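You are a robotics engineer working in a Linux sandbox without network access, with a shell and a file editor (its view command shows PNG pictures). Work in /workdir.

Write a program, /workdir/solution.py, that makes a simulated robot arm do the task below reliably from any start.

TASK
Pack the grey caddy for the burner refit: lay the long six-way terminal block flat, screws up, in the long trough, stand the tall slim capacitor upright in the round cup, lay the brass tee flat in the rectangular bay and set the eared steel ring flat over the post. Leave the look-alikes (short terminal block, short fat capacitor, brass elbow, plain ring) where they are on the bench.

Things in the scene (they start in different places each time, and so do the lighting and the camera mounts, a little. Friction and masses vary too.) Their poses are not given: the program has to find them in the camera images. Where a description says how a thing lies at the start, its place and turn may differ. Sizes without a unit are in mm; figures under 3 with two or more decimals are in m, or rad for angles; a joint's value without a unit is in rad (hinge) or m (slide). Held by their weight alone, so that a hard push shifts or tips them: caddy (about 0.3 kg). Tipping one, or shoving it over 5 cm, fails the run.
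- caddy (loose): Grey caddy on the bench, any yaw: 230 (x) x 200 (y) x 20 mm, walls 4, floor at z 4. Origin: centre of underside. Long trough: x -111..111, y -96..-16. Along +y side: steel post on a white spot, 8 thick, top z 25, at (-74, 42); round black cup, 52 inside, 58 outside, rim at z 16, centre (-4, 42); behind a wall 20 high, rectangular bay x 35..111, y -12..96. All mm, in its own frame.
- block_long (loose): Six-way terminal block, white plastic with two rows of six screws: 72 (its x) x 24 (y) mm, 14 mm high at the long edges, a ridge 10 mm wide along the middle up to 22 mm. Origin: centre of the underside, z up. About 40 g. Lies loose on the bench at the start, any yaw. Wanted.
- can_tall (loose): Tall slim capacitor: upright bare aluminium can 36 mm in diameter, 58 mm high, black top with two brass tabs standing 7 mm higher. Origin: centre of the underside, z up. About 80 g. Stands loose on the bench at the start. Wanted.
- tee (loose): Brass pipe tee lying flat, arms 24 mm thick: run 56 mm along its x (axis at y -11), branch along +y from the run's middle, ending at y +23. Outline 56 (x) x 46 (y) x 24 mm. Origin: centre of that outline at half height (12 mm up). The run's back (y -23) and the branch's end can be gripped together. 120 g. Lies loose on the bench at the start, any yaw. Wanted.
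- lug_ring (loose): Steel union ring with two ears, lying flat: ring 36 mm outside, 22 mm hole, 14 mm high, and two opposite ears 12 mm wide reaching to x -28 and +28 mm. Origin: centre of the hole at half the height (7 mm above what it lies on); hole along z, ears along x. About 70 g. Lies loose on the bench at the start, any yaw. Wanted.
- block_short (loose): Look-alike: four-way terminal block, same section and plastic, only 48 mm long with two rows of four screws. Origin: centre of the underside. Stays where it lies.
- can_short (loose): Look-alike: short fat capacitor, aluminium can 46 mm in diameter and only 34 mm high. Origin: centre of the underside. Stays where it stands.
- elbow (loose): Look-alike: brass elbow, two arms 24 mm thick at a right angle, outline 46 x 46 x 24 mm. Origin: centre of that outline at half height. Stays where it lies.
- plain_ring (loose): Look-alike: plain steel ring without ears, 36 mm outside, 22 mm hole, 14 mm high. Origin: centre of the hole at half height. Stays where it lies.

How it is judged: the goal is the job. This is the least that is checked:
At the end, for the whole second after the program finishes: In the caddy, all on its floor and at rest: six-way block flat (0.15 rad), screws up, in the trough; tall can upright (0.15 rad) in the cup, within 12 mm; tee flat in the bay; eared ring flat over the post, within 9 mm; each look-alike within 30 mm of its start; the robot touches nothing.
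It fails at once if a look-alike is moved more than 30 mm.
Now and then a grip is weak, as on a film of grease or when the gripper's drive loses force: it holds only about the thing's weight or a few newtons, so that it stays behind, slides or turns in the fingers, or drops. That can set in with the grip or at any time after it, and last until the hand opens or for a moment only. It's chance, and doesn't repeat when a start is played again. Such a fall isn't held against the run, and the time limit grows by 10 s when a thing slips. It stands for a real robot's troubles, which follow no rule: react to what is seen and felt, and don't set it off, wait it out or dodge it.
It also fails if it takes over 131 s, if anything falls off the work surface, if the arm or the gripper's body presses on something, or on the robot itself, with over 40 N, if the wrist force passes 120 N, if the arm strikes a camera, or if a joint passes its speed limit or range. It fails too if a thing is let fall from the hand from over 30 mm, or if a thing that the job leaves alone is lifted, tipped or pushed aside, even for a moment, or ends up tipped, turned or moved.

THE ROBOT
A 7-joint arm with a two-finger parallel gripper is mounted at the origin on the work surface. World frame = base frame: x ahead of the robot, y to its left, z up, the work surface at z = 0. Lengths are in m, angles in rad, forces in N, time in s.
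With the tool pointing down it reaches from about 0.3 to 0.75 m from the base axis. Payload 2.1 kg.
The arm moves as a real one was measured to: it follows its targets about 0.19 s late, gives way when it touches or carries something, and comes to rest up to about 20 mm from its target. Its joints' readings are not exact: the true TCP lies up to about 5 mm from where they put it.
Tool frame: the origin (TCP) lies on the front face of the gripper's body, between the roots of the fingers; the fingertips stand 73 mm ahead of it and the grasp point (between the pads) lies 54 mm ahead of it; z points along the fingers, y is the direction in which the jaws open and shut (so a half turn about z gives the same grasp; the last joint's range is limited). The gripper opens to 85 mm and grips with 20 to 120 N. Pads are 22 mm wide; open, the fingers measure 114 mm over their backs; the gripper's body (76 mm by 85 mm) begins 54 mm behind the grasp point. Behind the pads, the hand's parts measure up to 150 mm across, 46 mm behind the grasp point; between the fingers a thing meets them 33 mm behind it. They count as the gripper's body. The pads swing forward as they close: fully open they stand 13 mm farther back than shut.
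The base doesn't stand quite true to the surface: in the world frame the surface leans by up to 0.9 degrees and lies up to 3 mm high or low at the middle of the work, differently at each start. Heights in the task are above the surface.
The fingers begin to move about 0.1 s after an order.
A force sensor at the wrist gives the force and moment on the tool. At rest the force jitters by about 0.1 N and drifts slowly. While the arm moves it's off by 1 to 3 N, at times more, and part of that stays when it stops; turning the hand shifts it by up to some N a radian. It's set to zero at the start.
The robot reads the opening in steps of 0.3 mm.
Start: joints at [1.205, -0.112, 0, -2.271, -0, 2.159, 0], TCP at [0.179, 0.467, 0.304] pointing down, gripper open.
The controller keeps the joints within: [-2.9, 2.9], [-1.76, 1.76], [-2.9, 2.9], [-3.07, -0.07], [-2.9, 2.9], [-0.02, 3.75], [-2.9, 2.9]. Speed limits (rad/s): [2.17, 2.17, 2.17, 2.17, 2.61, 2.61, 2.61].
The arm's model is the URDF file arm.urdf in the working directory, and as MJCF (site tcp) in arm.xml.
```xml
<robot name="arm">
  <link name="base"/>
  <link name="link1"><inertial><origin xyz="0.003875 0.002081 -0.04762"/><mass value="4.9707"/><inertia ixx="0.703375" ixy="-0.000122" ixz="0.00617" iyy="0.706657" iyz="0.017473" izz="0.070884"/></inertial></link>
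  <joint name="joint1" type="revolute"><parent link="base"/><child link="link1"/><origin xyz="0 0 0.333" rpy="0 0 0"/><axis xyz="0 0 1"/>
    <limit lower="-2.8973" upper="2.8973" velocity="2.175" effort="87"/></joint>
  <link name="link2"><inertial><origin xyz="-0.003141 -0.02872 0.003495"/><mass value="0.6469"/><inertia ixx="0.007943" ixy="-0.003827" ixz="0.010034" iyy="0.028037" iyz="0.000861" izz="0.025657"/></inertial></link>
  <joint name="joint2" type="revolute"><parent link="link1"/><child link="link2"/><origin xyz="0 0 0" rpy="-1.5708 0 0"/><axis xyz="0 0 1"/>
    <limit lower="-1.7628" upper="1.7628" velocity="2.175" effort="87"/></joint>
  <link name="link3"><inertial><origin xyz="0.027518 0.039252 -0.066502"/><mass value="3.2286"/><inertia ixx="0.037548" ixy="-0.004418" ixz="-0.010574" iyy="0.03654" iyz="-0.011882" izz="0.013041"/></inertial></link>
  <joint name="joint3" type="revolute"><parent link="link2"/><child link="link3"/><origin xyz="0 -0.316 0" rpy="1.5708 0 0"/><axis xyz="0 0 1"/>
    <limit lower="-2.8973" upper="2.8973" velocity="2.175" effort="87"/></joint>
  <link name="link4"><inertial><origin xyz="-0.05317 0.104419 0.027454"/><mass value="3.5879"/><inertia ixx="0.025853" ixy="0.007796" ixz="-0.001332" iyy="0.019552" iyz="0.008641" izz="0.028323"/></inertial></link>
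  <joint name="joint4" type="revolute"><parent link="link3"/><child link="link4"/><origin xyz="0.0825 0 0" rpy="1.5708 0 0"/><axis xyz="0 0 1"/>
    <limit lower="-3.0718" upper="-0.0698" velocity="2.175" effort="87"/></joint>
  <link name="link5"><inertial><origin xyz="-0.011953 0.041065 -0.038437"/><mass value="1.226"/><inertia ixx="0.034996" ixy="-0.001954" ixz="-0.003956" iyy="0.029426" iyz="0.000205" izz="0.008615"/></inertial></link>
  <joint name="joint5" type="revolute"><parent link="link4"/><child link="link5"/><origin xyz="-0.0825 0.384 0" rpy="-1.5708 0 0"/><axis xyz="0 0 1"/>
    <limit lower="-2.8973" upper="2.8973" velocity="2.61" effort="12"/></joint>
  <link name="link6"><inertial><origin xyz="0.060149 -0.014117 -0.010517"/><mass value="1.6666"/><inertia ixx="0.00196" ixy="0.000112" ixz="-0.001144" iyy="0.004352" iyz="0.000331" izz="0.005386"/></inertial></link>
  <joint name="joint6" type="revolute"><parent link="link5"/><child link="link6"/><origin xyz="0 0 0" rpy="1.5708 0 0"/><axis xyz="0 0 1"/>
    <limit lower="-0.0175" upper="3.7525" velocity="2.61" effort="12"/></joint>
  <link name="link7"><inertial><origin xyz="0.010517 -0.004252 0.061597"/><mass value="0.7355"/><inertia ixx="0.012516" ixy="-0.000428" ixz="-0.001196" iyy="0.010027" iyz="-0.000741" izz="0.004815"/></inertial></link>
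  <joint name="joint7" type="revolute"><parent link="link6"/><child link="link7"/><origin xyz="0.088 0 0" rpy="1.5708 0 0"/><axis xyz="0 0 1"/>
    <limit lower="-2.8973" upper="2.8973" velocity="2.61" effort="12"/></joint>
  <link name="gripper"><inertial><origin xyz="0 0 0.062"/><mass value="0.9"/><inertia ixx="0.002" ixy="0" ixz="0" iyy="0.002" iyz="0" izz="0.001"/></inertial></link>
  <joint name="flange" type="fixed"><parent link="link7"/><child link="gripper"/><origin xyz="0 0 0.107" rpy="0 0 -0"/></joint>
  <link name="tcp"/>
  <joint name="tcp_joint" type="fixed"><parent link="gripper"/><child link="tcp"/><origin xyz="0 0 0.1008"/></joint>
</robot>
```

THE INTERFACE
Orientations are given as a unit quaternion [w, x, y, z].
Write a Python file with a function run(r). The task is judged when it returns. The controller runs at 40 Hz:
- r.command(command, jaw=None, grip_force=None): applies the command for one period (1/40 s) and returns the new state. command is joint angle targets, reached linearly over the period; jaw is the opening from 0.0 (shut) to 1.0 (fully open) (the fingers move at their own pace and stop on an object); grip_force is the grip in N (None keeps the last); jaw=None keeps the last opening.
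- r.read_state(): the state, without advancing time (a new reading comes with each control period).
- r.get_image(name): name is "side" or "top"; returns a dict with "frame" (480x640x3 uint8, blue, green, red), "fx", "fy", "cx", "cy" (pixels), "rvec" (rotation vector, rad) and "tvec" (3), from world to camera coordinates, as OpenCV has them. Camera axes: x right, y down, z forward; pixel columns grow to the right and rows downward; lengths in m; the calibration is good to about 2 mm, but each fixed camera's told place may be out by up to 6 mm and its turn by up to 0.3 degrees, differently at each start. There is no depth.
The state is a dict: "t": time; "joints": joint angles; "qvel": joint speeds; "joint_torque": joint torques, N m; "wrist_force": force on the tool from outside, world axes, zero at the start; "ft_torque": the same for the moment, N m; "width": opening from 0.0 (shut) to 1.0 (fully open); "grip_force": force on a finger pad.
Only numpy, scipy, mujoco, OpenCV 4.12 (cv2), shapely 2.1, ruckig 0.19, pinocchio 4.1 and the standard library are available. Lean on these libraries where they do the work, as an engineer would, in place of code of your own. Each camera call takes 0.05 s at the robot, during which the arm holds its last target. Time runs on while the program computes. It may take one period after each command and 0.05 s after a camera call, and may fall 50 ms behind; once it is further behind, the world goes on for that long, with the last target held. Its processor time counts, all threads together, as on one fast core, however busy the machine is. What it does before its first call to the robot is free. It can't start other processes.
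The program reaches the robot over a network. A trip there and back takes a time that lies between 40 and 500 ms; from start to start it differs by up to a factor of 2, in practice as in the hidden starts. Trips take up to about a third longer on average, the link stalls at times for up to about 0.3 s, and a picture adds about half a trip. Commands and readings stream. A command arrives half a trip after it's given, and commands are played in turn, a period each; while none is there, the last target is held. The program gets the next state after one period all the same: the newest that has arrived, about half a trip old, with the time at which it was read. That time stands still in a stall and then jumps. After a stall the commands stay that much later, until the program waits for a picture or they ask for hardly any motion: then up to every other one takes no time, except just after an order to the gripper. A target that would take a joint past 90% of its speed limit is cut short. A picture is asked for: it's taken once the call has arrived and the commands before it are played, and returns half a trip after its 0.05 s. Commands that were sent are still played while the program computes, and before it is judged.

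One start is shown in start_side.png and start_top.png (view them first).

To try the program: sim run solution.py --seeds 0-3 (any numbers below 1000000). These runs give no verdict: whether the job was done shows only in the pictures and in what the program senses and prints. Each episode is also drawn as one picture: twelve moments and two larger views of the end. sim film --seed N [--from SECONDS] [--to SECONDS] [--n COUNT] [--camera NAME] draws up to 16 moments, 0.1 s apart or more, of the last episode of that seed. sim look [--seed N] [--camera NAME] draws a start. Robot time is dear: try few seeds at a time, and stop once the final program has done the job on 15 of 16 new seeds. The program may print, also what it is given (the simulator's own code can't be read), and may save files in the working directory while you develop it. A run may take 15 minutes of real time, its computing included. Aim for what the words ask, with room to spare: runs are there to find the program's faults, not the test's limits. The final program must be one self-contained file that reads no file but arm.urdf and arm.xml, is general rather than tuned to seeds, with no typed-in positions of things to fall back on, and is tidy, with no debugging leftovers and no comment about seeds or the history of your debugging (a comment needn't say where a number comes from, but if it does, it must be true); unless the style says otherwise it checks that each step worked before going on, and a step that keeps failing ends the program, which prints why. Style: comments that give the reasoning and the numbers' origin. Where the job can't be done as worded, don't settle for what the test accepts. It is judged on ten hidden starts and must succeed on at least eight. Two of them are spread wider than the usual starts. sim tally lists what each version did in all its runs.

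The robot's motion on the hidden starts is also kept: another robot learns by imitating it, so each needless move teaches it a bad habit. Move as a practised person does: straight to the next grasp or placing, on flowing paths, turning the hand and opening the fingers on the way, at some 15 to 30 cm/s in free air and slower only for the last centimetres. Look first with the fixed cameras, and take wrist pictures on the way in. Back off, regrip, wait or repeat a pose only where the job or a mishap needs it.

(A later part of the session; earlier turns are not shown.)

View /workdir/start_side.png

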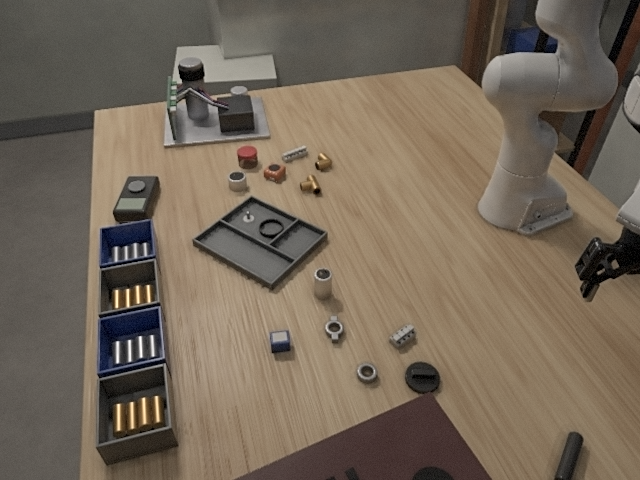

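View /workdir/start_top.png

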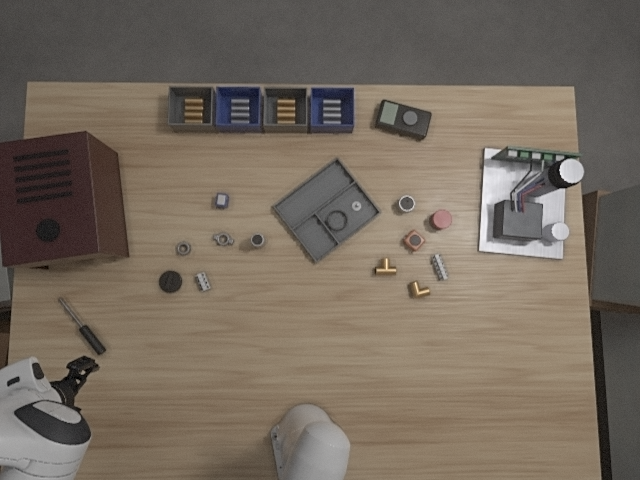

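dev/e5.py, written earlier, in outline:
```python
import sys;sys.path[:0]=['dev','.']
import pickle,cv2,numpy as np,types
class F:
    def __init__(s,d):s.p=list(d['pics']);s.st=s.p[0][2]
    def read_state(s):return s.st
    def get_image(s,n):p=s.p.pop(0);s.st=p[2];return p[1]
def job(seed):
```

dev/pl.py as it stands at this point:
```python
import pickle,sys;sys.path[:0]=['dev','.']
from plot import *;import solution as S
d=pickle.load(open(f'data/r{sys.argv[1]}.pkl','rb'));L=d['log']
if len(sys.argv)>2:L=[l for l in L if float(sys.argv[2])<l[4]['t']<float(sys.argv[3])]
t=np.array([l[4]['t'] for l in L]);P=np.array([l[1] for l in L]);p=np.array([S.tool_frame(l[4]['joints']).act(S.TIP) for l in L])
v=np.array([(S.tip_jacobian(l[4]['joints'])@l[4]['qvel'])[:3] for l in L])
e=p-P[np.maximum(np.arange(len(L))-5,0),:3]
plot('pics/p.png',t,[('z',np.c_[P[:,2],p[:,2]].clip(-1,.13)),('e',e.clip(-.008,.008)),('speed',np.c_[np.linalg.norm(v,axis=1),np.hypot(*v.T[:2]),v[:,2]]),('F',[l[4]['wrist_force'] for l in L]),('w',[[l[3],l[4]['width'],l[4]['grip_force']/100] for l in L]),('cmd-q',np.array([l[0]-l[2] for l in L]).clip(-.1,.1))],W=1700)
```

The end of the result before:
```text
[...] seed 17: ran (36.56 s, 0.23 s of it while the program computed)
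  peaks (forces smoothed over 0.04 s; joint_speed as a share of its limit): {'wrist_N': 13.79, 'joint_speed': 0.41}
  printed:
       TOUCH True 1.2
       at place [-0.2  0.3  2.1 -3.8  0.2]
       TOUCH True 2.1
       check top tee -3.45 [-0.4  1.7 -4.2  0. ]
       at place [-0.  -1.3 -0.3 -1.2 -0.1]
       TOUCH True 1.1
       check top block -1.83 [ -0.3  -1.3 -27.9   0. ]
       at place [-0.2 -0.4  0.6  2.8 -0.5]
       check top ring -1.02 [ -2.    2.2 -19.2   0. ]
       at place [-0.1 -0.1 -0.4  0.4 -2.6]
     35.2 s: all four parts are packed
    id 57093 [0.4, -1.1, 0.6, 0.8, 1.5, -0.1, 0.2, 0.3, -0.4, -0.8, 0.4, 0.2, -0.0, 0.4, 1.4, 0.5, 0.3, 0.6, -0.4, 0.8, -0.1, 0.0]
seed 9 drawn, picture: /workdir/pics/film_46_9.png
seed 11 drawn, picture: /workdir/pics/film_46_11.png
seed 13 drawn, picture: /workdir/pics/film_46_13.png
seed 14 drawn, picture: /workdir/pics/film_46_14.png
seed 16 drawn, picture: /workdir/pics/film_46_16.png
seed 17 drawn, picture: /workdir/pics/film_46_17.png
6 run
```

```bash
cd /workdir; python dev/pl.py 16 22 42; cp pics/p.png pics/p0.png; cat > dev/e6.py <<'E'
import sys;sys.path[:0]=['dev','.']
from e5 import *
d,j=job(sys.argv[1]);o=[];c=j.pose_of(j.caddy)
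for p in d['pics']:
    if p[3]==0 or float(sys.argv[2])<p[2]['t']<float(sys.argv[3]):
        im=cv2.resize(cv2.getRectSubPix(p[1]['frame'],(130,110),tuple(j.calibration.camera(p[0]).project(np.r_[c[:2],0.02]).round())),None,fx=3.5,fy=3.5,interpolation=2);cv2.putText(im,'%.1f'%p[2]['t'],(3,14),0,.5,(0,255,255));o.append(im)
o+=[o[0]*0]*(-len(o)%4);cv2.imwrite('pics/p.png',np.vstack([np.hstack(o[i:i+4]) for i in range(0,len(o),4)]))
E
python dev/e6.py 16 28 43
```

View /workdir/pics/p.png

View /workdir/pics/p0.png

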